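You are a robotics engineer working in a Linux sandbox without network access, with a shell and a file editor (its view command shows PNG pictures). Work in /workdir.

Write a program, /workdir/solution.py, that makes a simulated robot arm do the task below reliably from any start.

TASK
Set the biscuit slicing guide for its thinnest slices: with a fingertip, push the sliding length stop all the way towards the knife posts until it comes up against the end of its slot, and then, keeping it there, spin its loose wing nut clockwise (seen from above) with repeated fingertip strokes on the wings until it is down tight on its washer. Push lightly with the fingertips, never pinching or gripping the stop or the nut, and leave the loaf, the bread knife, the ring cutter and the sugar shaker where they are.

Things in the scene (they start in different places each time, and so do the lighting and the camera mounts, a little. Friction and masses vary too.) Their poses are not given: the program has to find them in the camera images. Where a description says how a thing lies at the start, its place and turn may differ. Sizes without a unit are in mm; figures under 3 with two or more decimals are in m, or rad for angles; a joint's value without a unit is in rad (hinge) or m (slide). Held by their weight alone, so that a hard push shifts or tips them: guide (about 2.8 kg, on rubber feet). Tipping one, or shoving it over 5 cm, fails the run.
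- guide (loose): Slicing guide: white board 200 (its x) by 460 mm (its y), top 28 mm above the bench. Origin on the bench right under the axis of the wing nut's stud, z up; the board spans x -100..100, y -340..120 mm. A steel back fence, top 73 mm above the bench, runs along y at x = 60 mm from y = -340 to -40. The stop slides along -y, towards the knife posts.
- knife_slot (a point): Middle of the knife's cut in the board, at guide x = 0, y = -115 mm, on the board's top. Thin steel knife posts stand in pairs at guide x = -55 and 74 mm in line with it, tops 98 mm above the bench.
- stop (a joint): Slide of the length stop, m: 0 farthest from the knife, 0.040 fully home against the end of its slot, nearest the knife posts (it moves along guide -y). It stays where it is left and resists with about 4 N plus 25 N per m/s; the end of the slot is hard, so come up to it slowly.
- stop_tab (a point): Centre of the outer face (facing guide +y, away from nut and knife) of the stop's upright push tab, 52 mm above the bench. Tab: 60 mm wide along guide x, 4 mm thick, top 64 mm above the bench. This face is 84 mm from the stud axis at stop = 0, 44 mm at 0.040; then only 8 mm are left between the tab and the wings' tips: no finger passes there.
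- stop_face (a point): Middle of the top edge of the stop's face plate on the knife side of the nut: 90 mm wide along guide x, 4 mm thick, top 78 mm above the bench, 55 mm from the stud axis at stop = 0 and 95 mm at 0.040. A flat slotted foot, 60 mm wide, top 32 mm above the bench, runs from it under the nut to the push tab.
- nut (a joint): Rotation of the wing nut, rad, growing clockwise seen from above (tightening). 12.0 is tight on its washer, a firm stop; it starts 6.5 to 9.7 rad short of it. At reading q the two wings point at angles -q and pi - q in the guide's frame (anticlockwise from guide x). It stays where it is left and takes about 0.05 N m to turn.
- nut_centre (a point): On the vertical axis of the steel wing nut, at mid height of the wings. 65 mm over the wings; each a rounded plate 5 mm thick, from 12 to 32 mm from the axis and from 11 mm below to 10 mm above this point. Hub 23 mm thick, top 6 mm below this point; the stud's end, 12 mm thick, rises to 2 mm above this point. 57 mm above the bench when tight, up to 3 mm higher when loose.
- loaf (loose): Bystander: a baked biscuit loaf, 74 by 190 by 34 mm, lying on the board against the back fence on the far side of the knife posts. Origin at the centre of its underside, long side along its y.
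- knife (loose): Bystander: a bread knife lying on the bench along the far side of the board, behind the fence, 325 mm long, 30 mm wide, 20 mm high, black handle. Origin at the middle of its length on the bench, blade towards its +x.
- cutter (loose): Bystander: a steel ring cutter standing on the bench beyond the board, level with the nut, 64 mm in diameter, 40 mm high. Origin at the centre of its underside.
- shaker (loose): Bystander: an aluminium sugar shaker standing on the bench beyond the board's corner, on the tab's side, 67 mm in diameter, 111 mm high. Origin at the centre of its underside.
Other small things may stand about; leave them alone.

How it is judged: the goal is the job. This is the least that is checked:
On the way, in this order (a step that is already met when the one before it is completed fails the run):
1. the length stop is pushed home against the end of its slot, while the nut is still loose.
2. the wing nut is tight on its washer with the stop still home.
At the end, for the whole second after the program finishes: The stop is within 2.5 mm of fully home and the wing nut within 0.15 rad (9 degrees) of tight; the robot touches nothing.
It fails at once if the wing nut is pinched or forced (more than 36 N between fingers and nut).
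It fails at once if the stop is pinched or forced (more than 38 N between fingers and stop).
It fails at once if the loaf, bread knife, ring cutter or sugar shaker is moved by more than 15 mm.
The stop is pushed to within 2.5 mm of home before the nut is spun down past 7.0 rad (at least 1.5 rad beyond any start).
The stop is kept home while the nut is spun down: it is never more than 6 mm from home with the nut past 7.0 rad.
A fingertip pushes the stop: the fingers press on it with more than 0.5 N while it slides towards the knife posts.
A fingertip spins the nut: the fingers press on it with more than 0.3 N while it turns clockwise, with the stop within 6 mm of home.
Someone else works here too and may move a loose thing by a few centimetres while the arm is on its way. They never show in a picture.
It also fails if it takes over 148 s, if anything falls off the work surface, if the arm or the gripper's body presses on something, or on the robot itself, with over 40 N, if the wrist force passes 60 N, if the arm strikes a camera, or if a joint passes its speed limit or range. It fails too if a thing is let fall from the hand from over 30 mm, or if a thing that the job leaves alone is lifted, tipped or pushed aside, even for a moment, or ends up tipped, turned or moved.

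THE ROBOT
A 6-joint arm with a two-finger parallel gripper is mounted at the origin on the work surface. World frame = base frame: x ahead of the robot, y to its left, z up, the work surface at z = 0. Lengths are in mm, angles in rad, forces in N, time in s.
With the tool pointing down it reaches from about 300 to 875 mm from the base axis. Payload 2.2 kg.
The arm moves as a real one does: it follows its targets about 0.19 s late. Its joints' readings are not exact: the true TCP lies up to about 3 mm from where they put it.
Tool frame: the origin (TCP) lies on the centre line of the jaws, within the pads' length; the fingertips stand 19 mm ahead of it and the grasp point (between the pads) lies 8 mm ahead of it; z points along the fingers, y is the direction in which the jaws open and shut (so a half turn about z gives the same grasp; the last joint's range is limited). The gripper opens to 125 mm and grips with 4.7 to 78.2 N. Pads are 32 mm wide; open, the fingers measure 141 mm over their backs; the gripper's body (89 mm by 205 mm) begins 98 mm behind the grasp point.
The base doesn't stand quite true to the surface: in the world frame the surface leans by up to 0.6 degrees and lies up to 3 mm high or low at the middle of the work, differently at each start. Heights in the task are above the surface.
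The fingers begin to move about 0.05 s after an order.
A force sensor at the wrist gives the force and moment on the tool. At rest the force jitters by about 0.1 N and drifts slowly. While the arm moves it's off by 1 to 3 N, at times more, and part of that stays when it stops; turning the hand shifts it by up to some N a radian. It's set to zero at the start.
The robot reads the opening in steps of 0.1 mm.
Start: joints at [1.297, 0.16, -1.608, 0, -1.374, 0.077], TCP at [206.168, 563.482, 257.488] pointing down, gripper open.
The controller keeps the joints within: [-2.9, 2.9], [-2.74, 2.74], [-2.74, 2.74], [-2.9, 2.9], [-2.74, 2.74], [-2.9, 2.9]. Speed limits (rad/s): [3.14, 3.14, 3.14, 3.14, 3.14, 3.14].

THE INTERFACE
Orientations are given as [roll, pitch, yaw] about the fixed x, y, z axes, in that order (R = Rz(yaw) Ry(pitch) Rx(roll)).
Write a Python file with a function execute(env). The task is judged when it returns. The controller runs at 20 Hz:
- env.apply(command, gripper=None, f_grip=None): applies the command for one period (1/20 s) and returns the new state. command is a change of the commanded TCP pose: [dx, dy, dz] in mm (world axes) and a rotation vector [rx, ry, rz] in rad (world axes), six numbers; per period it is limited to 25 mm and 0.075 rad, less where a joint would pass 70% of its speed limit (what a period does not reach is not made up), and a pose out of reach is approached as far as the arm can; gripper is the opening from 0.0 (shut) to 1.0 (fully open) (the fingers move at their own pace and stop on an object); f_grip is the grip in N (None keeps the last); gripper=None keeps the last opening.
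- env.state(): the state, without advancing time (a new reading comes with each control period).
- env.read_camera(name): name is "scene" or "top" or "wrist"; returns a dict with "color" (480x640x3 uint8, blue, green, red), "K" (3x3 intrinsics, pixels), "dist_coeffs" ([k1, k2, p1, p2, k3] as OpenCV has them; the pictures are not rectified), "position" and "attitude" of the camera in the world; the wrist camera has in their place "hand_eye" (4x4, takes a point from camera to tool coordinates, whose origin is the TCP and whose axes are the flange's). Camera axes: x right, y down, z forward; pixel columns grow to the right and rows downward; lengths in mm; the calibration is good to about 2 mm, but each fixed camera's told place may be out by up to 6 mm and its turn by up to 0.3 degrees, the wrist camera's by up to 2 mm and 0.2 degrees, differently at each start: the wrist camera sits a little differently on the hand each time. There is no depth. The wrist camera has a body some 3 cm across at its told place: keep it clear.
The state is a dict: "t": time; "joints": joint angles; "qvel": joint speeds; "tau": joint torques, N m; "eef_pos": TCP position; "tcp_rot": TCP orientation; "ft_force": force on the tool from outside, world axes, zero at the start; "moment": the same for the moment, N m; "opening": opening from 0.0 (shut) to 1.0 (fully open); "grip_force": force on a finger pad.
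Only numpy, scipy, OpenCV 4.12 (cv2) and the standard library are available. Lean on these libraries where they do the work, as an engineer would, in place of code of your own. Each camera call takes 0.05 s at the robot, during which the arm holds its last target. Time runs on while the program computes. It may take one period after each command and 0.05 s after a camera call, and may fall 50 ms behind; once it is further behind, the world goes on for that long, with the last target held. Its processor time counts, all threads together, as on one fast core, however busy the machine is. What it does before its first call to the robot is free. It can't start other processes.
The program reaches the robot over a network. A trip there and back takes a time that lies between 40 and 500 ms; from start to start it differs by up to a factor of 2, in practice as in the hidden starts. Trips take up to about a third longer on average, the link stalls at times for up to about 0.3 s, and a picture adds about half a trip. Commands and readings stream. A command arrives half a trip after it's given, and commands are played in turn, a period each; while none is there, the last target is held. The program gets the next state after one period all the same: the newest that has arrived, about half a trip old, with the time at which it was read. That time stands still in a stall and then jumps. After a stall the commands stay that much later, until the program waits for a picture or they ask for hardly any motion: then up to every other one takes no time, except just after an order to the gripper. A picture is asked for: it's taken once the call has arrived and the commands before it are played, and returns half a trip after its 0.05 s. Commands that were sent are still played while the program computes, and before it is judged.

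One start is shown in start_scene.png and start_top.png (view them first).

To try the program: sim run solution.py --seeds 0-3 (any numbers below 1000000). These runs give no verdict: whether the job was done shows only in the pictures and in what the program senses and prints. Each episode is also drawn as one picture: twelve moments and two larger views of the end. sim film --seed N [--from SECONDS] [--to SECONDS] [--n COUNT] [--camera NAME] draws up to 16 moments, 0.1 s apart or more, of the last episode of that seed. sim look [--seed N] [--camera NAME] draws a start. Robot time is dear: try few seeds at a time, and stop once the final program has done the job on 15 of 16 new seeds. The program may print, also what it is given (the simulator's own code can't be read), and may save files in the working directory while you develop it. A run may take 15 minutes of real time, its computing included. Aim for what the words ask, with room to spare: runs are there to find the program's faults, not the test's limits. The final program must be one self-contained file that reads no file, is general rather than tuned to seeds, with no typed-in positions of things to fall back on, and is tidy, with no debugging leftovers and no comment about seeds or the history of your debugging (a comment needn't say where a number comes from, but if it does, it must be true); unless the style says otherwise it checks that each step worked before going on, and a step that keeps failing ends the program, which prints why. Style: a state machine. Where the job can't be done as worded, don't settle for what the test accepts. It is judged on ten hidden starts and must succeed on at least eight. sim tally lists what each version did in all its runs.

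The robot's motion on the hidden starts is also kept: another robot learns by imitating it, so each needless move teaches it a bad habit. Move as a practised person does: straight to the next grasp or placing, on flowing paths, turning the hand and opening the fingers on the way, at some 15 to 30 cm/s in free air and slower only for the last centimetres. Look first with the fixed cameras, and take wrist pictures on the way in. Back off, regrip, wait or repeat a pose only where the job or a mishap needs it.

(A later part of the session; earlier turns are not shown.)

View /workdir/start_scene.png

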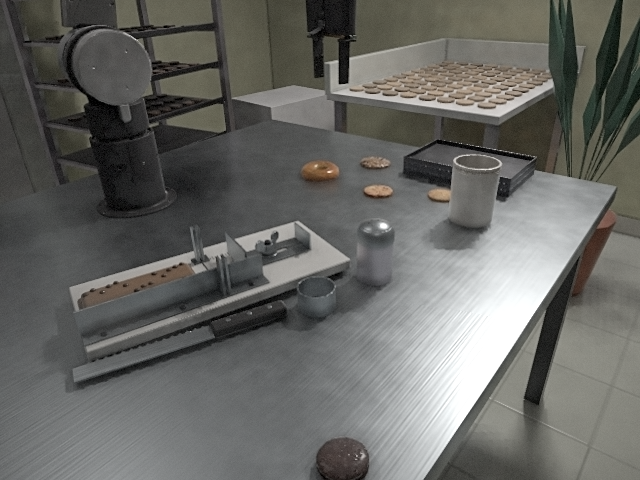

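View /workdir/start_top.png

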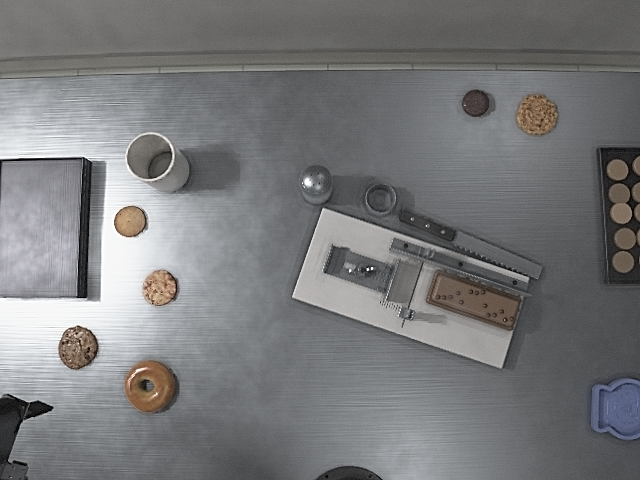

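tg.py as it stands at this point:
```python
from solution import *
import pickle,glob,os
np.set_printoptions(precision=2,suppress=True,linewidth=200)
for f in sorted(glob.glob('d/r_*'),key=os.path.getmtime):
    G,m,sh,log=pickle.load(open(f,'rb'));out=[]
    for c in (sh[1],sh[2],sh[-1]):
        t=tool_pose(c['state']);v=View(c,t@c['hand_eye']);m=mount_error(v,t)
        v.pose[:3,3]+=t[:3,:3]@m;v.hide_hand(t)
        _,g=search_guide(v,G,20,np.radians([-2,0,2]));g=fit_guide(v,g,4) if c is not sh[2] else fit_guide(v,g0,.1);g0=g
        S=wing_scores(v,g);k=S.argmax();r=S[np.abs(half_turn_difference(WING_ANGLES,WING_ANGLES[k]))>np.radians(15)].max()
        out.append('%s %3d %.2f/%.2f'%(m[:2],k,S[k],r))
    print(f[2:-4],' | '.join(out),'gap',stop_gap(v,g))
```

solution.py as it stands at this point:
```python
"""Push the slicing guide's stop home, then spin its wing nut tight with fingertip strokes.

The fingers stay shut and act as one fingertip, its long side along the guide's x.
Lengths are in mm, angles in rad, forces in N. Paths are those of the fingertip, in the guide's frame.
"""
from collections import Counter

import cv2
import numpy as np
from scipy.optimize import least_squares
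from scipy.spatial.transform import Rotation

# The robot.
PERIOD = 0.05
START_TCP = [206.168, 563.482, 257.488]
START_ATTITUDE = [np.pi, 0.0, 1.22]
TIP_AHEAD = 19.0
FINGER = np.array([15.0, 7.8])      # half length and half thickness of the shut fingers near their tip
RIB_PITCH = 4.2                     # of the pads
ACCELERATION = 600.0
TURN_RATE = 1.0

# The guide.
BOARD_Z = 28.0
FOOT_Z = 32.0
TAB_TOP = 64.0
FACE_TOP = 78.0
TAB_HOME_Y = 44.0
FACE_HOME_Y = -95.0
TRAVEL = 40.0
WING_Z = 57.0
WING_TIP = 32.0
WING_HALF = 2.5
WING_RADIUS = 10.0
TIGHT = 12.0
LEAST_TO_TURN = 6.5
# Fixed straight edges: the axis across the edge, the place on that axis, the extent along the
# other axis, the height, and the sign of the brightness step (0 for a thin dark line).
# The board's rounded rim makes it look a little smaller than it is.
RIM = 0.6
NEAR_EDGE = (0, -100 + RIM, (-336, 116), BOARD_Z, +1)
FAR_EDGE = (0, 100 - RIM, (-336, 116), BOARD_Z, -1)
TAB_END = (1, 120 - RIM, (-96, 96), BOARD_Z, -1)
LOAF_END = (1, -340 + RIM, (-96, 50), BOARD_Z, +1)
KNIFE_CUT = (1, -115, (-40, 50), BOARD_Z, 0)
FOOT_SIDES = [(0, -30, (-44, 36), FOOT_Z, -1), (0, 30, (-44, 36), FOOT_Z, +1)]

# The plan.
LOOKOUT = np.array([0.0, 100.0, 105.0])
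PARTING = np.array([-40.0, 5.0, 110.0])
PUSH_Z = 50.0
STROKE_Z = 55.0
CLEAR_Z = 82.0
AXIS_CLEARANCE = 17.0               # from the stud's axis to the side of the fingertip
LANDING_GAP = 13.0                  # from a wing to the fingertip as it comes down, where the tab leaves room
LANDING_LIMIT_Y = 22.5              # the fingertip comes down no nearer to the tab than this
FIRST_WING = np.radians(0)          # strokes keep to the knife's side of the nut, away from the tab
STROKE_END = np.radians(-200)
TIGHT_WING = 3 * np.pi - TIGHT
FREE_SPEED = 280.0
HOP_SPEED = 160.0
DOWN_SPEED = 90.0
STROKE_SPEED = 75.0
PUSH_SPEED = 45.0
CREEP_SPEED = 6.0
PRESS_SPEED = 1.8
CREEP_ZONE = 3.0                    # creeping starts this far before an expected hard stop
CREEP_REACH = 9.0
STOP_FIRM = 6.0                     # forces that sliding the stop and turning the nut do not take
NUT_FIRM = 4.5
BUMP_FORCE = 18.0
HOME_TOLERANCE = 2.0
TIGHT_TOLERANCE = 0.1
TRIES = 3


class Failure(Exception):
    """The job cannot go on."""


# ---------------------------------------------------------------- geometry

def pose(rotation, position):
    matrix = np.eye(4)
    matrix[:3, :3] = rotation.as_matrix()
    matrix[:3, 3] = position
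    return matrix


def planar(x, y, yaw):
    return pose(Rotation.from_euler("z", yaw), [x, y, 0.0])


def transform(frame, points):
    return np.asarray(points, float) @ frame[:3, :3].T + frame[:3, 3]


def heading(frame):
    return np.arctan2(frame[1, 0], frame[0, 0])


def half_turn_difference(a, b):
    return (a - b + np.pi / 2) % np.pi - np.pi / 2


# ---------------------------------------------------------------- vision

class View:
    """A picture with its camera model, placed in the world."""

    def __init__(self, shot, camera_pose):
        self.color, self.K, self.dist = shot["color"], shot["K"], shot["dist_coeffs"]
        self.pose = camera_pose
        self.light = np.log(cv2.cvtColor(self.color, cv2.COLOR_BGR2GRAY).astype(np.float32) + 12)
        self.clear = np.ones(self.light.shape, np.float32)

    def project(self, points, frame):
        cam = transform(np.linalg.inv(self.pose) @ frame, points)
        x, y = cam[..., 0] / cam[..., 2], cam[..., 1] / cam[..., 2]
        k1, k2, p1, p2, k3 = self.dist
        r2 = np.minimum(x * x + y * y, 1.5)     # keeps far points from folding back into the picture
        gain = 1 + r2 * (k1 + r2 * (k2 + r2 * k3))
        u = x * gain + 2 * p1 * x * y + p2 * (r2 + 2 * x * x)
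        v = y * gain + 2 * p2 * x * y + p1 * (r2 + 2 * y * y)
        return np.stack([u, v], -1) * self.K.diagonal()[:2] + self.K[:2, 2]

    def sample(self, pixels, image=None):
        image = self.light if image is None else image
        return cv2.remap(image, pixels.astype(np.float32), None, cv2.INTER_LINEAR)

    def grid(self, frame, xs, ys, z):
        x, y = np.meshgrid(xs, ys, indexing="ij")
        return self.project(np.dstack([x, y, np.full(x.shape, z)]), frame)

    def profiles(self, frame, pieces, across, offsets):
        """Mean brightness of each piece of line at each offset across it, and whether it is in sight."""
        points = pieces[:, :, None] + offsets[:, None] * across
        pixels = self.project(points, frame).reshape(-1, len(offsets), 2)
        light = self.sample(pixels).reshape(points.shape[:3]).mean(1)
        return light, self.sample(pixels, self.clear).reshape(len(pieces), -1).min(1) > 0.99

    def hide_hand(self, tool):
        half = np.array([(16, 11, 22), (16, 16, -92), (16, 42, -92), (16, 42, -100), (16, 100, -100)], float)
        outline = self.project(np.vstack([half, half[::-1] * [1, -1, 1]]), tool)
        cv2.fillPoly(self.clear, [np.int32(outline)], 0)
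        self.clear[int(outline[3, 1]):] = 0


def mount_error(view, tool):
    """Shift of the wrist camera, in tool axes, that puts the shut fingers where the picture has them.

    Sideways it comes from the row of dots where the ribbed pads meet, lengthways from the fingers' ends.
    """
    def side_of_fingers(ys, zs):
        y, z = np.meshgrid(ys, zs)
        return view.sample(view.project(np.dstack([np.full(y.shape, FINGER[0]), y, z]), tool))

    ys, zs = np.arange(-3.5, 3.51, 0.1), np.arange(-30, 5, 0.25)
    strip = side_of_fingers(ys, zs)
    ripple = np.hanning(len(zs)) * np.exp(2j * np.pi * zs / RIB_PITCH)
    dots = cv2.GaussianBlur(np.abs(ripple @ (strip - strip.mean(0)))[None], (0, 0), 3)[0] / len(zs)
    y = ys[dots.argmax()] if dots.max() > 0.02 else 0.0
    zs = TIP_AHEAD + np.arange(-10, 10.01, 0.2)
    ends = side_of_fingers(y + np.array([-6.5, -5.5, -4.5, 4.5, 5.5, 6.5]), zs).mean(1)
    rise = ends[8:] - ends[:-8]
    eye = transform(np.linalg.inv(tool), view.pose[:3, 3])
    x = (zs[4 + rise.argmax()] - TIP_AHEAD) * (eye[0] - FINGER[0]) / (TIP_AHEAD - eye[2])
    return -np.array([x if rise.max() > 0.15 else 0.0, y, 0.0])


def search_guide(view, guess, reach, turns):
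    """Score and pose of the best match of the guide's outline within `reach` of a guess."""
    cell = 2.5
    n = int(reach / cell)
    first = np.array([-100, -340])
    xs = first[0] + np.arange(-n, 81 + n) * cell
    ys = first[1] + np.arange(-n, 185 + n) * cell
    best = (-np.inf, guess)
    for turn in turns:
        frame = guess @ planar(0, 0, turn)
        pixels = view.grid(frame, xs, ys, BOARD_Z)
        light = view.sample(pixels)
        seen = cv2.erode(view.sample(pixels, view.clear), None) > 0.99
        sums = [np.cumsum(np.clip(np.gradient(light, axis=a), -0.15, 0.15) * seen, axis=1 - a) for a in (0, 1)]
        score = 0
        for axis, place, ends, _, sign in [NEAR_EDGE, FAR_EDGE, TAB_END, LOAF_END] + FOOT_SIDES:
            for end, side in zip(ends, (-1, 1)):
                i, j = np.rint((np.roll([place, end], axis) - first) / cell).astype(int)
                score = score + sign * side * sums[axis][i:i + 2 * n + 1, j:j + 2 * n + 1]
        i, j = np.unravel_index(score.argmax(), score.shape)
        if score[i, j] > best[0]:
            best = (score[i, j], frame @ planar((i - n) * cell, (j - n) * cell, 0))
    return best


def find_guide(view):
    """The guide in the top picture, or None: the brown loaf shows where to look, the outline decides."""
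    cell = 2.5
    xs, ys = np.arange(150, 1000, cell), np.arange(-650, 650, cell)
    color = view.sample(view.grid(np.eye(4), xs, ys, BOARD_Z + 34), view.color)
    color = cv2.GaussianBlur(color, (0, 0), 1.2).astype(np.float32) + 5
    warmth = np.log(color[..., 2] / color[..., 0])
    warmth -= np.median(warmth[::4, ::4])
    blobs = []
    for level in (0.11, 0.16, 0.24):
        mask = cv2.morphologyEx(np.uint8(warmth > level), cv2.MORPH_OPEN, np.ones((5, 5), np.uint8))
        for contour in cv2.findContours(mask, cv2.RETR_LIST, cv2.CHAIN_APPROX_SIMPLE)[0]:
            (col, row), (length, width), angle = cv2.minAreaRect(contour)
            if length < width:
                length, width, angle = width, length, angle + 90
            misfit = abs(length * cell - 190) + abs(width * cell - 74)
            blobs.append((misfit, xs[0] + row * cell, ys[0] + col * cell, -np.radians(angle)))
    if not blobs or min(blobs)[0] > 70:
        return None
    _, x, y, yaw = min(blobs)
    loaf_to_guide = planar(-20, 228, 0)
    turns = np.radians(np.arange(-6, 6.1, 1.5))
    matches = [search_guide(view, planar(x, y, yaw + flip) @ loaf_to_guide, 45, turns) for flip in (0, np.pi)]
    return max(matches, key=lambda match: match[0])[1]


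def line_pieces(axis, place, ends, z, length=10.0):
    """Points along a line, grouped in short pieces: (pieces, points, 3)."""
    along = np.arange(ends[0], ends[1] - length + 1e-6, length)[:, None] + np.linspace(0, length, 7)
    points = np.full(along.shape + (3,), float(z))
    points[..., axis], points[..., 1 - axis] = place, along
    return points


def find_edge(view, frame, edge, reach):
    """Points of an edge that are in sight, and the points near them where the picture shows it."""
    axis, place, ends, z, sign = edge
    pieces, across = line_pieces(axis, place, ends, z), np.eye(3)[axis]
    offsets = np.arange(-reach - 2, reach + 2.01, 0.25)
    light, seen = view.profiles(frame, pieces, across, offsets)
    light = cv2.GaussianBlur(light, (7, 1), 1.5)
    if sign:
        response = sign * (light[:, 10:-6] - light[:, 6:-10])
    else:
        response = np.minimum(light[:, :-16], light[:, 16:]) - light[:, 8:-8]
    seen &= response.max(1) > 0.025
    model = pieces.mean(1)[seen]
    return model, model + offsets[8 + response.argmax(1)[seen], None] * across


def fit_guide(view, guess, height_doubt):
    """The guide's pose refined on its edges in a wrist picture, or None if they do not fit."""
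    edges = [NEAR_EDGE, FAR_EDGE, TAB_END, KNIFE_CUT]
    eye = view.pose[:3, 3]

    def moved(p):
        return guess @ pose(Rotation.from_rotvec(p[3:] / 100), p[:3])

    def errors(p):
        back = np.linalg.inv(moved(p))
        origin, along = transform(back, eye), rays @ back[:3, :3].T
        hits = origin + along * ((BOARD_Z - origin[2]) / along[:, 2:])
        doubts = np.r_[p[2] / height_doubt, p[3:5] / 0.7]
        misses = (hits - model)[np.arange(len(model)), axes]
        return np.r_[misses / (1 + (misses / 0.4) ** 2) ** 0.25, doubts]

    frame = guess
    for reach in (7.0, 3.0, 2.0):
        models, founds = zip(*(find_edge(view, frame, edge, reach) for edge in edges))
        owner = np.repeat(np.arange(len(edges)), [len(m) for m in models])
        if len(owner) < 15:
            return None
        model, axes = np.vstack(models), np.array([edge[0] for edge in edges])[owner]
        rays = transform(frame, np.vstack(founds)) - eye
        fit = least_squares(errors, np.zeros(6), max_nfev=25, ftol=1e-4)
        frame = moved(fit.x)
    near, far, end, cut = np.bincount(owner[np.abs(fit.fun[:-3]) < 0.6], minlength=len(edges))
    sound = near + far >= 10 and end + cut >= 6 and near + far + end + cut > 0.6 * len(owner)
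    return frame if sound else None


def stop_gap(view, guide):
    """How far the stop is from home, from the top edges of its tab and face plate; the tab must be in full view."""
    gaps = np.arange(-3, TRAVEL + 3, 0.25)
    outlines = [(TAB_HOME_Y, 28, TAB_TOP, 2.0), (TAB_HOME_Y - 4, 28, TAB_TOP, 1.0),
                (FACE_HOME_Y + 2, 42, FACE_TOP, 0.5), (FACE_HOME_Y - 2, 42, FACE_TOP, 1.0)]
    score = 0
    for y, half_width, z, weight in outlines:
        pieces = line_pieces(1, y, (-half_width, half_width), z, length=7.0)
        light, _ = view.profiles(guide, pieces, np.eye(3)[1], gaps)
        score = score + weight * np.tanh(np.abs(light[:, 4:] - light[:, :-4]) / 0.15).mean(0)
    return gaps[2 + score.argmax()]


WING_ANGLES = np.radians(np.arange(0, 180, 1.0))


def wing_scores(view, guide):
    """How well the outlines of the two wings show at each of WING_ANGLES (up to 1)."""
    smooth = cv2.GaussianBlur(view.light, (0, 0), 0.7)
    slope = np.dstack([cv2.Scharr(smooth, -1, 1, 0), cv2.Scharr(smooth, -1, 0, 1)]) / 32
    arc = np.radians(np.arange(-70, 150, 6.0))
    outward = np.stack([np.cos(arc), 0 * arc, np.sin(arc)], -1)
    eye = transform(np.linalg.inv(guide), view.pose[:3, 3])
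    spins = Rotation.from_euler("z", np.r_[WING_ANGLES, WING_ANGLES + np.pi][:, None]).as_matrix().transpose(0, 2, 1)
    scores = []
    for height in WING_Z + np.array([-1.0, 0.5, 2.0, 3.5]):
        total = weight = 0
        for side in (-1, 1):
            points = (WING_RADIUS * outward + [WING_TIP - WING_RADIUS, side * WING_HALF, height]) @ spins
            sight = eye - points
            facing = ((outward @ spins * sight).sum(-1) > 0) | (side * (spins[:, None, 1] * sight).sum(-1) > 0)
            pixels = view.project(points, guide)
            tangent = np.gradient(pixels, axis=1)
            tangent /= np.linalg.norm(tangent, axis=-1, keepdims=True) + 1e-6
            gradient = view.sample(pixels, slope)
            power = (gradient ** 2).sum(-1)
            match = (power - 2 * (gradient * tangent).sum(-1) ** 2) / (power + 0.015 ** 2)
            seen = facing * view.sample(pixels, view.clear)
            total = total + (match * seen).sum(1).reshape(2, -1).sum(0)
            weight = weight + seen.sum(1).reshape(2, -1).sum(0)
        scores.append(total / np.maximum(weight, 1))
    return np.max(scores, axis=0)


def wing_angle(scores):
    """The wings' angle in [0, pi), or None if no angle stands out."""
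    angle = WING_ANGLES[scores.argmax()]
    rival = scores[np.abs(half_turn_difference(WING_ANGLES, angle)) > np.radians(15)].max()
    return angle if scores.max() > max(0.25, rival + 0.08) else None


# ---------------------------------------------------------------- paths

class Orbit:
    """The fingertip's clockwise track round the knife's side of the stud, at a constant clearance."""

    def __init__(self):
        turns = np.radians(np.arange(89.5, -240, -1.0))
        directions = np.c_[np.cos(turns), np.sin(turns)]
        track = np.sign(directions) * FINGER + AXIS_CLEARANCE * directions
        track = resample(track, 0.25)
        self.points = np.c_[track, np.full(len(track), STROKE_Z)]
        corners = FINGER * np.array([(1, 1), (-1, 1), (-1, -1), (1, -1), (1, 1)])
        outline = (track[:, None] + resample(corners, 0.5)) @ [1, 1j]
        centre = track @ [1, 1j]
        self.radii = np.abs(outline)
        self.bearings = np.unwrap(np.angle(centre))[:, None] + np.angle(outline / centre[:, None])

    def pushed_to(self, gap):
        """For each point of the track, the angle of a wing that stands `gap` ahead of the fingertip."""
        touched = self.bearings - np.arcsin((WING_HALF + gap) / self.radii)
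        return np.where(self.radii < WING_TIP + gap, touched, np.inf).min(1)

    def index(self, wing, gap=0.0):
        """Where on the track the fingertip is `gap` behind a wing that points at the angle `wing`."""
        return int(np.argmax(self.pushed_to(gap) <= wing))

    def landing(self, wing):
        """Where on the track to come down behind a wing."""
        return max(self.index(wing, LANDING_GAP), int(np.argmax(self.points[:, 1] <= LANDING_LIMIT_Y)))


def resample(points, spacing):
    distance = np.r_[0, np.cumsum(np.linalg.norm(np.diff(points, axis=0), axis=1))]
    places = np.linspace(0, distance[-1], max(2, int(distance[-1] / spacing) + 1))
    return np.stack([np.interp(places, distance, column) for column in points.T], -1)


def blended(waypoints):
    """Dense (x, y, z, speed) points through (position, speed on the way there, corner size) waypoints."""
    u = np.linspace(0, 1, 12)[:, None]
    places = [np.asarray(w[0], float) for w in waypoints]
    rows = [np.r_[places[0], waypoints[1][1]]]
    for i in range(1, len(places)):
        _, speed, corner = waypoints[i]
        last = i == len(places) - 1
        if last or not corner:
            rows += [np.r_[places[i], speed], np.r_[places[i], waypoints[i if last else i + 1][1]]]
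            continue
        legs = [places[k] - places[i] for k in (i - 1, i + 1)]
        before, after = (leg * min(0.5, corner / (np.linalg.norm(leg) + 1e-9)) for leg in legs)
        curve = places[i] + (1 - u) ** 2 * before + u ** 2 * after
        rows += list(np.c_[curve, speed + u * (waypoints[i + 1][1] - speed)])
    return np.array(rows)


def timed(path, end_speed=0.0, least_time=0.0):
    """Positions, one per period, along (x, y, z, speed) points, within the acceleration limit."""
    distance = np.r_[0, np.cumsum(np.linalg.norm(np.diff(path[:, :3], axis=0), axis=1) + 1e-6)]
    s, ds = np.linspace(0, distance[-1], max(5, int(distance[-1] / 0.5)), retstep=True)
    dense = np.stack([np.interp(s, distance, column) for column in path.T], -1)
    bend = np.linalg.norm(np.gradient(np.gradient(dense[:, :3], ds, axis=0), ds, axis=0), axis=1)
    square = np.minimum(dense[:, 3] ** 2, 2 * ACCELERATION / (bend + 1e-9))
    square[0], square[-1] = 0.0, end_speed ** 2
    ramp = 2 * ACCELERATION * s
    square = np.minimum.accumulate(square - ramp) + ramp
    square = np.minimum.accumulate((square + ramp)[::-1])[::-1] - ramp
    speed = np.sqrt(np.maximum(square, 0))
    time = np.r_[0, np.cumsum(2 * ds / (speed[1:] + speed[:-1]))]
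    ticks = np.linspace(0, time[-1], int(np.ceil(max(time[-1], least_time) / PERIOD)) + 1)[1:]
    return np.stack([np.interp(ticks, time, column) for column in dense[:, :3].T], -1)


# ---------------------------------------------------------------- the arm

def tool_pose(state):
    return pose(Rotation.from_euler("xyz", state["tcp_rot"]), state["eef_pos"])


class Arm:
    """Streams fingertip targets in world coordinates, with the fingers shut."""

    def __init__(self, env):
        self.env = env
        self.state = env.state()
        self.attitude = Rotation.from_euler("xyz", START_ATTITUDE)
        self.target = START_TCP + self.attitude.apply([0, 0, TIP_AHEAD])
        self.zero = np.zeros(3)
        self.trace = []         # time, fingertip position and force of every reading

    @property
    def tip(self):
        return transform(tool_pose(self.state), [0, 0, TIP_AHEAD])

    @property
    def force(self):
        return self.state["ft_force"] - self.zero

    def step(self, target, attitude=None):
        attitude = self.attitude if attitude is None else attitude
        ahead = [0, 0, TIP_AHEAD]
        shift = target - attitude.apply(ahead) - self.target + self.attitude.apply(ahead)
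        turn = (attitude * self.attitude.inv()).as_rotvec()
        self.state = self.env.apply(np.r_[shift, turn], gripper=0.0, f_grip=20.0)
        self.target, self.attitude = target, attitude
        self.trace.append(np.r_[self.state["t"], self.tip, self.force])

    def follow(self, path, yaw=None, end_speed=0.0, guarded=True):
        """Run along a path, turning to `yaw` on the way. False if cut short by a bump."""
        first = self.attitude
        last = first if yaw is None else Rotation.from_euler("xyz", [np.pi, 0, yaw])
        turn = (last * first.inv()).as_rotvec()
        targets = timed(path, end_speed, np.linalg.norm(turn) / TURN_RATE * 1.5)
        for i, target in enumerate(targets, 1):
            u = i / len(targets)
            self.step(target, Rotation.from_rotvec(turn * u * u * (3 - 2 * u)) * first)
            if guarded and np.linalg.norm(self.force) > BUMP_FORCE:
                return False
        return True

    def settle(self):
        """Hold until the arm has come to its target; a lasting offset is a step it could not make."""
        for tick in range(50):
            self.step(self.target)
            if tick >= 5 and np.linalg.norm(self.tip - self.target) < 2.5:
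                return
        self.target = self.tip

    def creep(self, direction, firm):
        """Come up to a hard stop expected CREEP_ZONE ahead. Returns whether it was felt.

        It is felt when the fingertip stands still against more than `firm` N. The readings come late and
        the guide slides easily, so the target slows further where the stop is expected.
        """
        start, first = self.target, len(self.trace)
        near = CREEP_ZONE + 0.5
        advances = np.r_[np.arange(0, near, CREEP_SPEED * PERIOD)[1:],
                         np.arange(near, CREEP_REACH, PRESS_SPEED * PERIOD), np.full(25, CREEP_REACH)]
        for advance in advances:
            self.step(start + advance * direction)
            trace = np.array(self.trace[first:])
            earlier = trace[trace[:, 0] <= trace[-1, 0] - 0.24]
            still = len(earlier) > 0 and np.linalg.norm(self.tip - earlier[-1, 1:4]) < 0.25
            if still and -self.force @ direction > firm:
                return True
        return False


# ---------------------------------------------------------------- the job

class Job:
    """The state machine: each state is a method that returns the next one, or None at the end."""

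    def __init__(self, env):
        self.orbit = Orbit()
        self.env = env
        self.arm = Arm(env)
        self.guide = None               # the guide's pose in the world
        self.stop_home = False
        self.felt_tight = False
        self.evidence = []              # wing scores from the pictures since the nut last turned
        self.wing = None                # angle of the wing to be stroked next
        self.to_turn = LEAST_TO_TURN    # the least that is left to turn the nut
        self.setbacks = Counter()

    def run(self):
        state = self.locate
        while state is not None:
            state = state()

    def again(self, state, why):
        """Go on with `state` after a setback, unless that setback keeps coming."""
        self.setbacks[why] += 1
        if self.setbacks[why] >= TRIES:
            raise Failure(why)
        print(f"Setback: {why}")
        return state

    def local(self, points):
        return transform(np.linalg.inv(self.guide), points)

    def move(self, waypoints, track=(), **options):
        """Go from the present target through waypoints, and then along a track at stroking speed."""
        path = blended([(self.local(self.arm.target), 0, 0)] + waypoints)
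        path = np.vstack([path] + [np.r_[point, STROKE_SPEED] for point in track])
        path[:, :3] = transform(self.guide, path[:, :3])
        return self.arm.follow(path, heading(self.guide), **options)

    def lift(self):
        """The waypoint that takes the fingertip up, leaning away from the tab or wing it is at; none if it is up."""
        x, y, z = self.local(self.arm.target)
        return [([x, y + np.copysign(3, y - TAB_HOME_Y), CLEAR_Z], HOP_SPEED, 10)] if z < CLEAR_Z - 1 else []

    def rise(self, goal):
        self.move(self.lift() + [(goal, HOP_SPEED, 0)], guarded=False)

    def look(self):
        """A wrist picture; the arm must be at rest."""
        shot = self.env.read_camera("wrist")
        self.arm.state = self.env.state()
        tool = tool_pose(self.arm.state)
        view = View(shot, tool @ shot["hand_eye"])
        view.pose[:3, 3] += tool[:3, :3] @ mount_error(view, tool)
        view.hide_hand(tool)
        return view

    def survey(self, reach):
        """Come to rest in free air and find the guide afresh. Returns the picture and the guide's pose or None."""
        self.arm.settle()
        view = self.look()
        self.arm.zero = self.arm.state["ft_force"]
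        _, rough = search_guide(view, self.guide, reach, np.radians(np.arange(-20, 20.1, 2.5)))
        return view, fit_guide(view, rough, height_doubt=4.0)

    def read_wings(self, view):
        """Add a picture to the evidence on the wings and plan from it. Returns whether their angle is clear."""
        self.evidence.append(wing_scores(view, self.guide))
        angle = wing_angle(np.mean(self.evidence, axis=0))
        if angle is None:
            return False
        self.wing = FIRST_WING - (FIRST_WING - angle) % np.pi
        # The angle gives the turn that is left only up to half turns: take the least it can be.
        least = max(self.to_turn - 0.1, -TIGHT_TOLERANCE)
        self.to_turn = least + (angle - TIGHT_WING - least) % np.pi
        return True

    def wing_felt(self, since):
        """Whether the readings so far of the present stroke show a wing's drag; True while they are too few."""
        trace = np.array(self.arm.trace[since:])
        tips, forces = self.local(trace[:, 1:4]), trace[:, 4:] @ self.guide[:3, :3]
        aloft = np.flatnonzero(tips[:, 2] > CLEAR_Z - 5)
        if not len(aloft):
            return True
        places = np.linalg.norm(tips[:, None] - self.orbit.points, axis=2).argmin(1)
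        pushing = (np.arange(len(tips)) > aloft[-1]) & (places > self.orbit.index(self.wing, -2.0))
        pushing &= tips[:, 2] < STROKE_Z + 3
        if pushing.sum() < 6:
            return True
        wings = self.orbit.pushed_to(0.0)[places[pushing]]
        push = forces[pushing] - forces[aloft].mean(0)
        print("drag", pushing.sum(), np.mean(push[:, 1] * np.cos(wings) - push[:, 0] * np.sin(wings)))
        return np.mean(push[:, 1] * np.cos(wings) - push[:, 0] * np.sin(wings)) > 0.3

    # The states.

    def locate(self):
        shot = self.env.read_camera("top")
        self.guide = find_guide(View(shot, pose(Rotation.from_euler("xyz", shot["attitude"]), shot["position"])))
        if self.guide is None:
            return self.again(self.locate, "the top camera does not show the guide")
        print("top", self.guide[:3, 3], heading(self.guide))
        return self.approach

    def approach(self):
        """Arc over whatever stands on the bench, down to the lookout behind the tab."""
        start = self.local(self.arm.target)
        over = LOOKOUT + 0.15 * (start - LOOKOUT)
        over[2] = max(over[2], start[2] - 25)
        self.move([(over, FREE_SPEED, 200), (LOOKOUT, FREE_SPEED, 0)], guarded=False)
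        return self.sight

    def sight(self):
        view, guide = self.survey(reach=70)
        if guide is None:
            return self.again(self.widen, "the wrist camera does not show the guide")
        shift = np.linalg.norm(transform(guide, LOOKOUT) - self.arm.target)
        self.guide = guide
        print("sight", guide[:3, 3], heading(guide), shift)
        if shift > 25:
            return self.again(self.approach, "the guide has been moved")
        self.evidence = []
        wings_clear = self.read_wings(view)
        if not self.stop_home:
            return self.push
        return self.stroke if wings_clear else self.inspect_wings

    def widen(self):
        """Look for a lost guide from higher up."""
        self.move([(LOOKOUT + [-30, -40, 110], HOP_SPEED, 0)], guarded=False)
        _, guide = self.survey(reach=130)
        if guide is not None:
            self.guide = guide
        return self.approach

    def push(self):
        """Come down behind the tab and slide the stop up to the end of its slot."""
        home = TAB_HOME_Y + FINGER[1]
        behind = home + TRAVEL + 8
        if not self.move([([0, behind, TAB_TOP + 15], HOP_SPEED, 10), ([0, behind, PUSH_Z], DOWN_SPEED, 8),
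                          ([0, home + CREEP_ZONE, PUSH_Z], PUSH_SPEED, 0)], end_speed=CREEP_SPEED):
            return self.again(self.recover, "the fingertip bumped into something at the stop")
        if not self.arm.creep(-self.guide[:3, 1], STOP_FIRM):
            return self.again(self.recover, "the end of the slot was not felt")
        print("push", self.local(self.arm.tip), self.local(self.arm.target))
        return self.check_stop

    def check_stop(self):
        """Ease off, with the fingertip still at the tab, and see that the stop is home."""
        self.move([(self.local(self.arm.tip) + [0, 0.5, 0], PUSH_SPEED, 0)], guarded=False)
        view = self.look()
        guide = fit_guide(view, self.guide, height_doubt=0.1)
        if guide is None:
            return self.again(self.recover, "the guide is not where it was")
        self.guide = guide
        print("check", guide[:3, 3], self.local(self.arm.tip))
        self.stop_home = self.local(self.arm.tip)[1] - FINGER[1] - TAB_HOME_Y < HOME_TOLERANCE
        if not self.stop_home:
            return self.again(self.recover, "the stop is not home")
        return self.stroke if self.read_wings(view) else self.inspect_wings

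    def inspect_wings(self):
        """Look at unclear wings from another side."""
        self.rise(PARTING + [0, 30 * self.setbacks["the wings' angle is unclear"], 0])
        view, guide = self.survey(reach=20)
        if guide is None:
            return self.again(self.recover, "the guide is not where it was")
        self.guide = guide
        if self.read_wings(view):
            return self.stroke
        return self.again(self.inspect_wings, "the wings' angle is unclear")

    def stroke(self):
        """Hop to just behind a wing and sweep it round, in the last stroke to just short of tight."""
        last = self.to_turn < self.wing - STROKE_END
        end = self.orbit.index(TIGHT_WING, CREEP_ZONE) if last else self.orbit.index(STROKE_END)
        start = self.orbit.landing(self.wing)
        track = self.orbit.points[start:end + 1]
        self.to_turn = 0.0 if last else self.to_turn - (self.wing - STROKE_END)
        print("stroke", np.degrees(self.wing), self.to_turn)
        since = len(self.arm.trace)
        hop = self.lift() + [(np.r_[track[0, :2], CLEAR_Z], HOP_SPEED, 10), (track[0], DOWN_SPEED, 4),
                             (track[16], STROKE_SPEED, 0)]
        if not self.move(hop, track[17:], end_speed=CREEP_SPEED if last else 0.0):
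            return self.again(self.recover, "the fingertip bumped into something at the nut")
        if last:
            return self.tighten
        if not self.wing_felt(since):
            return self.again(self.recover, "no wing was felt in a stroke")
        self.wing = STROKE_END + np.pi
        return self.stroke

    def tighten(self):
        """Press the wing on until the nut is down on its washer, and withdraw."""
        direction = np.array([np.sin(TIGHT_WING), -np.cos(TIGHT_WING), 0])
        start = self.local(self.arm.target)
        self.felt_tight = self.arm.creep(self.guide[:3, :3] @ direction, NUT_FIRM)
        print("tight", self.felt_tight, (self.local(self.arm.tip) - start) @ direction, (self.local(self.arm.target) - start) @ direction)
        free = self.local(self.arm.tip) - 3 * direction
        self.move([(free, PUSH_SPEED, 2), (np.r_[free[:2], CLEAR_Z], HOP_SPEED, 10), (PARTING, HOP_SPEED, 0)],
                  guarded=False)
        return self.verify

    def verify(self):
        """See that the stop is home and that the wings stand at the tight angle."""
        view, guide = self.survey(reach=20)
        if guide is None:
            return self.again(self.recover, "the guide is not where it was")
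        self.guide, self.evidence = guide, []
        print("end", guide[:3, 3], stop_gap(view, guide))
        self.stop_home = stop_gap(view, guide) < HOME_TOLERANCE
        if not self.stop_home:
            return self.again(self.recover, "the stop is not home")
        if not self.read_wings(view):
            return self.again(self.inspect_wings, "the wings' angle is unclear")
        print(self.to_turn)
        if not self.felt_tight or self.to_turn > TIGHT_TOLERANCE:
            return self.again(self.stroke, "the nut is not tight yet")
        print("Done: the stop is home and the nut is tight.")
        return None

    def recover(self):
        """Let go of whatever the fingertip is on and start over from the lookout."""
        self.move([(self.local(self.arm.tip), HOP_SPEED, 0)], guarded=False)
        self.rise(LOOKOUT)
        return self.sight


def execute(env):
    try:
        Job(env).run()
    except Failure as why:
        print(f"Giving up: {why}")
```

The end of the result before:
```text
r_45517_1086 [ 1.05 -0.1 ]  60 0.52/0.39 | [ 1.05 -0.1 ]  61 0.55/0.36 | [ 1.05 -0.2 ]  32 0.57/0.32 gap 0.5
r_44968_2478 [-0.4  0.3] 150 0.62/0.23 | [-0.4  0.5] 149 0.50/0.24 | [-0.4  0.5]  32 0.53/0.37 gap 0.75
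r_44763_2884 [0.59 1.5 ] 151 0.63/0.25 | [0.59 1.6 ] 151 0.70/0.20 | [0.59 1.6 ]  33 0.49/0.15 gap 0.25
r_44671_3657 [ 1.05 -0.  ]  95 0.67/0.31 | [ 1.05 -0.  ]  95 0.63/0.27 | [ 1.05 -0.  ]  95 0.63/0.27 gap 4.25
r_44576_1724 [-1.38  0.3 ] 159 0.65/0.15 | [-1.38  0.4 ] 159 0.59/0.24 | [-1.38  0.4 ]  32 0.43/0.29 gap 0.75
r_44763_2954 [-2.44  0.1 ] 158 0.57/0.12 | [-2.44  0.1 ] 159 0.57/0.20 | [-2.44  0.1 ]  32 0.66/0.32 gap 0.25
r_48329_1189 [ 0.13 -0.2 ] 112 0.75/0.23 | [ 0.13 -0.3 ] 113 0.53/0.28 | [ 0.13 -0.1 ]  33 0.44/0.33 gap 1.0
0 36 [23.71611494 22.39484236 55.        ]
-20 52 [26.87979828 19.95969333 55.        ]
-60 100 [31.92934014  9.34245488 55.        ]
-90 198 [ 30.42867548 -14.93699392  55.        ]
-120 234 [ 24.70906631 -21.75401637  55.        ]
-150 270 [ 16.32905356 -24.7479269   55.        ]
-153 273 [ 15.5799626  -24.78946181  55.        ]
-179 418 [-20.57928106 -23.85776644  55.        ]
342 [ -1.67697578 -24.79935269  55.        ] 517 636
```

```bash
cd /workdir; cat solution.py wrap.py > dev.py; sim run dev.py --seeds 2,4,7-12 | grep -v drawn; python3 tg.py
```

```text
seed 2: ran (23.27 s, 0.22 s of it while the program computed)
  peaks (forces smoothed over 0.04 s; joint_speed as a share of its limit): {'wrist_N': 10.45, 'joint_speed': 0.17}
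  printed:
    top [543.36 -22.4    0.  ] -0.04647813232838938
    sight [538.11 -24.39  -1.13] -0.04097093813692616 6.57133455026749
    push [-0.3  51.82 49.72] [ 0.   49.59 50.  ]
    check [536.9  -24.48  -1.13] [ 0.6  51.96 49.73]
    stroke -86.0 5.367748842421548
    stroke -20.000000000000004 2.226156188831755
    drag 11 2.6201046406269346
    stroke -20.000000000000004 0.0
    tight True 3.055121763417223 5.839999999999951
    end [536.79 -24.03  -2.35] -1.0
    -0.007865253720987037
    Done: the stop is home and the nut is tight.
    /workdir/d/r_44671_3657.pkl
seed 4: ran (21.2 s, 0.2 s of it while the program computed)
  peaks (forces smoothed over 0.04 s; joint_speed as a share of its limit): {'wrist_N': 12.19, 'joint_speed': 0.16}
  printed:
    top [468.98  62.31   0.  ] -0.3720677724709621
    sight [471.62  59.72   1.9 ] -0.36570794919884875 3.3149908099782937
    push [-0.04 52.03 50.24] [-0.   49.95 50.  ]
    check [470.84  59.31   1.91] [ 0.4  52.64 50.27]
    stroke -20.999999999999993 5.367748842421547
    drag 16 2.7997293156761187
    stroke -20.000000000000004 2.2261561888317543
    drag 16 2.75196219765344
    stroke -20.000000000000004 0.0
    tight True 3.1119059924345334 5.030000000000009
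    end [470.47  59.95   1.75] 0.5
    -0.007865253720987037
    Done: the stop is home and the nut is tight.
    /workdir/d/r_44576_1724.pkl
seed 7: ran (21.92 s, 0.19 s of it while the program computed)
  peaks (forces smoothed over 0.04 s; joint_speed as a share of its limit): {'wrist_N': 10.67, 'joint_speed': 0.15}
  printed:
    top [493.14 211.9    0.  ] 0.03844259717723908
    sight [494.6  210.48   2.22] 0.049053705818459505 2.868623841993991
    push [-0.36 51.78 49.87] [ 0.  49.5 50. ]
    check [494.   210.33   2.23] [ 0.09 51.85 49.95]
    stroke -111.99999999999999 5.367748842421547
    stroke -20.000000000000004 2.2261561888317543
    drag 7 2.0774360538222543
    stroke -20.000000000000004 0.0
    tight True 3.3004850749141807 5.569999999999984
    end [493.38 210.75   2.09] 0.25
    -0.007865253720987037
    Done: the stop is home and the nut is tight.
    /workdir/d/r_42857_889.pkl
seed 8: ran (21.49 s, 0.23 s of it while the program computed)
  peaks (forces smoothed over 0.04 s; joint_speed as a share of its limit): {'wrist_N': 10.92, 'joint_speed': 0.17}
  printed:
    top [500.04  30.04   0.  ] -0.3217505727567366
    sight [499.67  28.72   0.64] -0.32055950118558973 1.1525722502415412
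    push [ 0.12 52.3  50.2 ] [-0.   50.04 50.  ]
    check [499.08  28.53   0.65] [ 0.53 52.64 50.22]
    stroke -22.999999999999993 5.367748842421548
    drag 14 2.2451828544537222
    stroke -20.000000000000004 2.226156188831755
    drag 13 2.0631647741220194
    stroke -20.000000000000004 0.0
    tight True 3.4819125382320864 5.299999999999987
    end [498.71  28.77   0.48] 0.75
    -0.007865253720987037
    Done: the stop is home and the nut is tight.
    /workdir/d/r_47367_3765.pkl
seed 9: ran (21.31 s, 0.19 s of it while the program computed)
  peaks (forces smoothed over 0.04 s; joint_speed as a share of its limit): {'wrist_N': 10.31, 'joint_speed': 0.16}
  printed:
    top [643.77  89.67   0.  ] 0.6086894355874204
    sight [638.96  85.86  -0.61] 0.6208061791000867 7.688984657997789
    push [ 0.07 52.36 49.99] [ 0.   50.04 50.  ]
    check [638.52  85.38  -0.62] [ 0.51 52.52 49.96]
    stroke -120.00000000000001 5.367748842421548
    stroke -20.000000000000004 2.226156188831755
    drag 14 2.232574914698046
    stroke -20.000000000000004 0.0
    tight True 3.429045210490557 5.570000000000076
    end [638.07  85.65  -1.45] 0.25
    -0.007865253720987037
    Done: the stop is home and the nut is tight.
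    /workdir/d/r_45611_3188.pkl
seed 10: ran (23.87 s, 0.21 s of it while the program computed)
  peaks (forces smoothed over 0.04 s; joint_speed as a share of its limit): {'wrist_N': 11.5, 'joint_speed': 0.16}
  printed:
    top [684.29  18.25   0.  ] -0.4002407211421515
    sight [683.65  14.97   0.21] -0.39337805681829424 3.2639572354204085
    push [ 0.07 51.84 50.28] [ 0.   49.95 50.  ]
    check [682.79  14.82   0.21] [ 0.63 52.32 50.29]
    stroke -156.0 8.509341496011341
    stroke -20.000000000000004 5.367748842421548
    drag 14 3.1753903112023827
    stroke -20.000000000000004 2.226156188831755
    drag 13 3.0394536144409545
    stroke -20.000000000000004 0.0
    tight True 3.0517567204340725 5.210000000000014
    end [682.28  15.27   0.  ] 0.75
    -0.007865253720987037
    Done: the stop is home and the nut is tight.
    /workdir/d/r_48269_1375.pkl
seed 11: ran (21.38 s, 0.23 s of it while the program computed)
  peaks (forces smoothed over 0.04 s; joint_speed as a share of its limit): {'wrist_N': 11.62, 'joint_speed': 0.17}
  printed:
    top [489.26  24.8    0.  ] -0.37089128776990593
    sight [494.51  22.17  -3.94] -0.37107712363056455 6.89154746442376
    push [-0.53 52.44 49.83] [-0.   50.04 50.  ]
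    check [493.79  22.29  -3.94] [ 0.03 52.55 49.89]
    stroke -122.0 5.367748842421548
    stroke -20.000000000000004 2.226156188831755
    drag 14 2.814024885190526
    stroke -20.000000000000004 0.0
    tight True 3.3410535487133752 5.390000000000026
    end [493.71  22.71  -4.78] 0.5
    -0.007865253720987037
    Done: the stop is home and the nut is tight.
    /workdir/d/r_43961_2409.pkl
seed 12: ran (24.92 s, 0.21 s of it while the program computed)
  peaks (forces smoothed over 0.04 s; joint_speed as a share of its limit): {'wrist_N': 9.96, 'joint_speed': 0.17}
  printed:
    top [577.85  28.     0.  ] -0.09966865399340417
    sight [577.76  21.02   0.87] -0.09592574598478182 6.8423059111472995
    push [-0.28 51.96 49.88] [ 0.   49.59 50.  ]
    check [577.28  20.74   0.87] [ 0.17 52.26 49.95]
    stroke -173.0 8.509341496011341
    stroke -20.000000000000004 5.367748842421548
    drag 12 2.923215009721478
    stroke -20.000000000000004 2.226156188831755
    drag 10 3.016512009784078
    stroke -20.000000000000004 0.0
    tight True 3.7060366168997088 5.840000000000011
    end [577.11  21.15   1.26] 0.25
    0.009588038798956505
    Done: the stop is home and the nut is tight.
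    /workdir/d/r_44901_4064.pkl
8 run
r_45517_1086 [ 1.05 -0.1 ]  60 0.52/0.39 | [ 1.05 -0.1 ]  61 0.55/0.36 | [ 1.05 -0.2 ]  32 0.57/0.32 gap 0.5
r_44968_2478 [-0.4  0.3] 150 0.62/0.23 | [-0.4  0.5] 149 0.50/0.24 | [-0.4  0.5]  32 0.53/0.37 gap 0.75
r_44763_2884 [0.59 1.5 ] 151 0.63/0.25 | [0.59 1.6 ] 151 0.70/0.20 | [0.59 1.6 ]  33 0.49/0.15 gap 0.25
r_44763_2954 [-2.44  0.1 ] 158 0.57/0.12 | [-2.44  0.1 ] 159 0.57/0.20 | [-2.44  0.1 ]  32 0.66/0.32 gap 0.25
r_48329_1189 [ 0.13 -0.2 ] 112 0.75/0.23 | [ 0.13 -0.3 ] 113 0.53/0.28 | [ 0.13 -0.1 ]  33 0.44/0.33 gap 1.0
r_44576_1724 [-1.38  0.3 ] 159 0.65/0.15 | [-1.38  0.4 ] 160 0.59/0.22 | [-1.38  0.3 ]  32 0.48/0.28 gap 0.75
r_47367_3765 [0.13 1.  ] 157 0.69/0.22 | [0.13 1.  ] 157 0.45/0.23 | [0.13 1.  ]  32 0.53/0.30 gap 0.75
r_42857_889 [0.13 0.8 ]  68 0.55/0.35 | [0.13 0.9 ]  68 0.73/0.34 | [0.13 0.7 ]  32 0.46/0.25 gap -2.5
r_44671_3657 [ 1.05 -0.  ]  95 0.66/0.28 | [ 1.05 -0.1 ]  95 0.60/0.26 | [ 1.05 -0.1 ]  32 0.63/0.22 gap -0.5
r_45611_3188 [-0.4 -0.3]  60 0.54/0.16 | [-0.4 -0.3]  60 0.60/0.20 | [-0.4 -0.3]  32 0.65/0.24 gap 0.25
r_43961_2409 [ 1.12 -0.3 ]  58 0.44/0.25 | [ 1.05 -0.4 ]  58 0.57/0.34 | [ 1.05 -0.3 ]  32 0.57/0.26 gap 0.5
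r_48269_1375 [0.59 1.7 ]  23 0.64/0.30 | [0.59 1.6 ]  24 0.71/0.32 | [0.59 1.6 ]  32 0.44/0.29 gap 1.0
r_44901_4064 [-0.4  0.8]   6 0.46/0.17 | [-0.4  0.8]   6 0.42/0.25 | [-0.4  0.8]  33 0.55/0.23 gap 0.25
```

```bash
cd /workdir; cat > tw.py <<'E'
import solution
from solution import *
import pickle,glob,os,inspect
V=[];tiles=[]
for f in sorted(glob.glob('d/r_*'),key=os.path.getmtime):
    G,m,sh,log=pickle.load(open(f,'rb'))
    for c in (sh[1],sh[2],sh[-1]):
        t=tool_pose(c['state']);v=View(c,t@c['hand_eye']);m=mount_error(v,t)
        v.pose[:3,3]+=t[:3,:3]@m;v.hide_hand(t)
        _,g=search_guide(v,G,20,np.radians([-2,0,2]));g=fit_guide(v,g,4) if c is not sh[2] else fit_guide(v,g0,.1);g0=g
        V.append((v,g,wing_scores(v,g).argmax()))
src=inspect.getsource(wing_scores)
def test(name,s):
    d=dict(vars(solution));exec(s,d);M=[];E=[]
    for v,g,k0 in V:
        S=d['wing_scores'](v,g);near=np.abs(half_turn_difference(WING_ANGLES,WING_ANGLES[k0]))<=np.radians(15)
        M.append((S[near].max(),S[near].max()-S[~near].max()));E.append(abs(S.argmax()-k0))
    M=np.array(M);print(name,'min score %.2f'%M[:,0].min(),'margins',np.sort(M[:,1])[:5].round(2),'mean %.2f'%M[:,1].mean(),max(E))
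test('base',src)
for w in (15,25,41,61):
    test(w,src.replace("    arc =","    slope -= cv2.blur(slope,(%d,1))\n    arc ="%w))
for e in (.008,.025,.04): test(e,src.replace('0.015',str(e)))
for e in (.008,.025): test(e,src.replace('0.015',str(e)).replace("    arc =","    slope -= cv2.blur(slope,(41,1))\n    arc ="))
T=[]
for f in sorted(glob.glob('pics/film_1[0-9]_*.png')):
    im=cv2.imread(f);a=im[60:200,40:280];b=im[510:650,940:1180]
    T.append(np.vstack([a,b,np.clip(cv2.absdiff(a,b)*3.,0,255).astype(np.uint8)]));print(f,end=' ')
while len(T)%7:T.append(T[0]*0)
cv2.imwrite('m.png',np.vstack([np.hstack(T[i:i+7]) for i in range(0,len(T),7)]))
E
python3 tw.py
```

View /workdir/m.png

```text
base min score 0.42 margins [0.11 0.13 0.15 0.16 0.17] mean 0.31 0
15 min score 0.40 margins [0.12 0.17 0.17 0.19 0.19] mean 0.31 3
25 min score 0.40 margins [0.11 0.14 0.14 0.16 0.17] mean 0.33 1
41 min score 0.41 margins [0.15 0.18 0.2  0.2  0.2 ] mean 0.34 1
61 min score 0.41 margins [0.12 0.15 0.16 0.2  0.2 ] mean 0.34 1
0.008 min score 0.45 margins [0.08 0.12 0.14 0.15 0.16] mean 0.30 1
0.025 min score 0.36 margins [0.12 0.15 0.16 0.16 0.16] mean 0.31 1
0.04 min score 0.30 margins [0.12 0.15 0.15 0.16 0.16] mean 0.30 1
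0.008 min score 0.44 margins [0.12 0.16 0.17 0.18 0.2 ] mean 0.33 1
0.025 min score 0.36 margins [0.19 0.19 0.19 0.21 0.22] mean 0.34 1
pics/film_11_1.png pics/film_11_2.png pics/film_11_3.png pics/film_11_4.png pics/film_11_5.png pics/film_11_6.png pics/film_19_10.png pics/film_19_11.png pics/film_19_12.png pics/film_19_2.png pics/film_19_4.png pics/film_19_7.png pics/film_19_8.png pics/film_19_9.png
```

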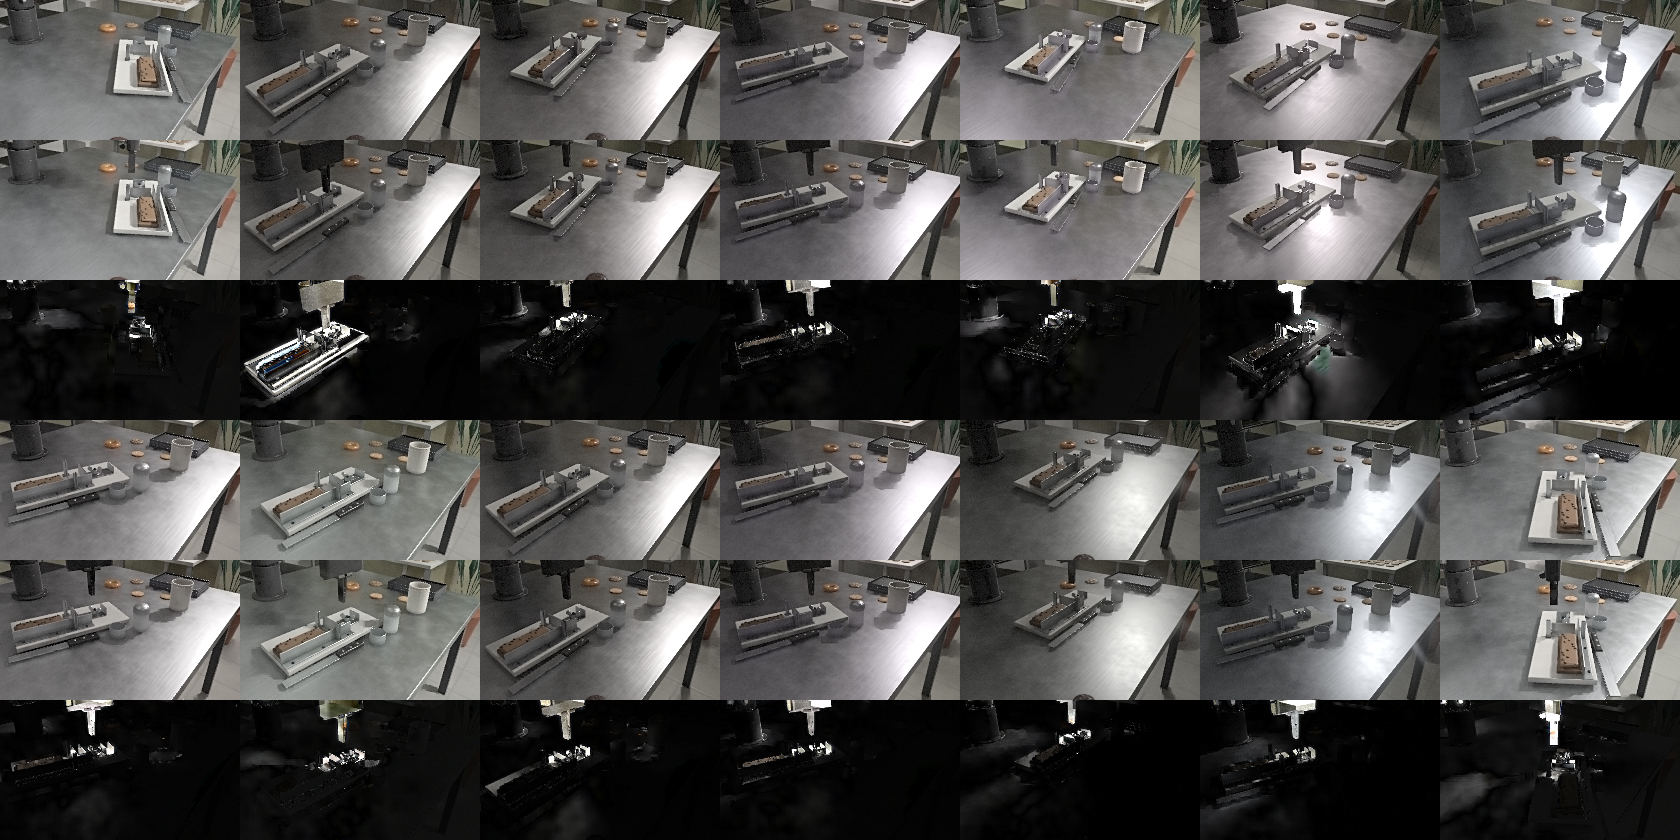

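```bash
cd /workdir; python3 - <<'E'
import re
s=open('solution.py').read()
def rep(a,b):
    global s
    assert s.count(a)==1,a
    s=s.replace(a,b)
s=re.sub(r'\n +print\(("(top|sight|push|check|stroke|drag|tight|end)"|self.to_turn).*','',s)
rep("        start = self.local(self.arm.target)\n        self.felt_tight","        self.felt_tight")
rep("    arc = np.radians","    slope -= cv2.blur(slope, (41, 1))       # drops the foot's brush marks, which run along the rows\n    arc = np.radians")
rep("0.015 ** 2","0.02 ** 2");rep("max(0.25, rival","max(0.22, rival")
rep("LOOKOUT = np.array([0.0, 100.0, 105.0])\nPARTING = np.array([-40.0, 5.0, 110.0])",
    "LOOKOUT = np.array([-12.0, 100.0, 105.0])   # above and behind the tab\nPARTING = np.array([-40.0, 5.0, 110.0])     # above and beside the nut")
rep("BUMP_FORCE = 18.0","BUMP_FORCE = 14.0")
rep('''class Failure(Exception):
    """The job cannot go on."""


''','')
rep('''            raise Failure(why)
''','''            print(f"Giving up: {why}")
            return self.give_up
''')
rep('''        self.move([(self.local(self.arm.tip), HOP_SPEED, 0)], guarded=False)
        self.rise(LOOKOUT)
        return self.sight
''','''        self.let_go()
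        self.rise(LOOKOUT)
        return self.sight

    def give_up(self):
        if self.guide is not None and self.lift():
            self.let_go()
            self.move(self.lift(), guarded=False)
        return None
''')
rep('''    def rise(self, goal):''','''    def let_go(self):
        """Take the target back to where the fingertip is, which takes the load off whatever it touches."""
        self.move([(self.local(self.arm.tip), HOP_SPEED, 0)], guarded=False)

    def rise(self, goal):''')
rep('''        self.move([(self.local(self.arm.tip) + [0, 0.5, 0], PUSH_SPEED, 0)], guarded=False)
''','''        self.let_go()
''')
rep('''        if self.guide is not None and self.lift():
            self.let_go()
            self.move(self.lift(), guarded=False)
''','''        """End with the fingertip clear of the guide."""
        if self.guide is not None:
            self.let_go()
            self.rise(np.r_[self.local(self.arm.target)[:2], PARTING[2]])
''')
rep('''    try:
        Job(env).run()
    except Failure as why:
        print(f"Giving up: {why}")
''','''    Job(env).run()
''')
rep('''        self.rise(PARTING + [0, 30 * self.setbacks["the wings' angle is unclear"], 0])
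''','''        self.rise(PARTING + [0, 25 * len(self.evidence), 0])
''')
rep('''        if not self.move(hop, track[17:], end_speed''','''        if not self.move(hop, track[lead_in + 1:], end_speed''')
rep('''(track[16], STROKE_SPEED, 0)]''','''(track[lead_in], STROKE_SPEED, 0)]''')
rep('''        since = len(self.arm.trace)
        hop''','''        since = len(self.arm.trace)
        lead_in = 16        # points of the track that the descent blends into
        hop''')
open('solution.py','w').write(s)
E
python3 - <<'E'
import sys;sys.path.insert(0,'/workdir')
from solution import *
import pickle,glob,os
for f in sorted(glob.glob('/workdir/d/r_*'),key=os.path.getmtime)[-8:]:
    G,m,sh,log=pickle.load(open(f,'rb'));z=sh[1]['state']['ft_force']
    F=np.array([np.linalg.norm(s['ft_force']-z) for c,s in log]);k1,k2=sh[1]['k'],sh[2]['k']
    print(F[k1:k1+32].max().round(1),F[k2:-60].max().round(1))
c=sh[1];v=View(c,c['hand_eye']);v.hide_hand(np.eye(4));print(np.argmin(v.clear[:,50]))
E
cat > inj.py <<'E'

_ex2=execute
def execute(env):
    global LEAST_TO_TURN
    rc=env.read_camera
    class E:
        state=staticmethod(env.state);apply=staticmethod(env.apply)
        def read_camera(s,n):
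            c=rc(n)
            if n=='top': c=dict(c,position=c['position']+np.array(OFF),attitude=c['attitude']+[0,0,YAW])
            return c
    LEAST_TO_TURN-=LESS
    for name in 'approach sight widen push check_stop inspect_wings stroke tighten verify recover'.split():
        def w(f,name=name):
            def g(self):
                print(name,round(self.arm.state['t'],1),end='; ');return f(self)
            return g
        setattr(Job,name,w(getattr(Job,name)))
    _ex2(E())
E
(cat solution.py wrap.py inj.py; echo "OFF=[30,-35,0];YAW=0.15;LESS=np.pi") > dev.py; sim run dev.py --seeds 13
(cat solution.py wrap.py inj.py; echo "OFF=[-95,20,0];YAW=-0.1;LESS=0") > dev.py; sim run dev.py --seeds 14
```

```text
2.2 12.0
2.0 11.8
1.3 11.2
2.7 9.0
2.1 8.5
7.3 10.8
5.2 11.6
1.8 9.4
407
seed 13: ran (30.57 s, 0.32 s of it while the program computed)
  peaks (forces smoothed over 0.04 s; joint_speed as a share of its limit): {'wrist_N': 10.37, 'joint_speed': 0.16}
  printed:
    approach 0.0; sight 3.4; Setback: the guide has been moved
    approach 4.5; sight 5.0; push 6.2; check_stop 9.3; stroke 10.1; stroke 12.3; tighten 14.4; verify 20.2; Setback: the nut is not tight yet
    stroke 21.4; stroke 23.1; tighten 25.2; verify 27.7; Done: the stop is home and the nut is tight.
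    /workdir/d/r_50892_1305.pkl
seed 13 drawn, picture: /workdir/pics/film_20_13.png
1 run
seed 14: ran (29.37 s, 0.35 s of it while the program computed)
  peaks (forces smoothed over 0.04 s; joint_speed as a share of its limit): {'wrist_N': 12.29, 'joint_speed': 0.15}
  printed:
    approach 0.0; sight 3.5; Setback: the wrist camera does not show the guide
    widen 5.3; approach 8.1; sight 9.7; push 11.4; check_stop 14.8; stroke 15.9; stroke 18.4; stroke 21.1; tighten 23.3; verify 26.0; Done: the stop is home and the nut is tight.
    /workdir/d/r_36795_5233.pkl
seed 14 drawn, picture: /workdir/pics/film_21_14.png
1 run
```

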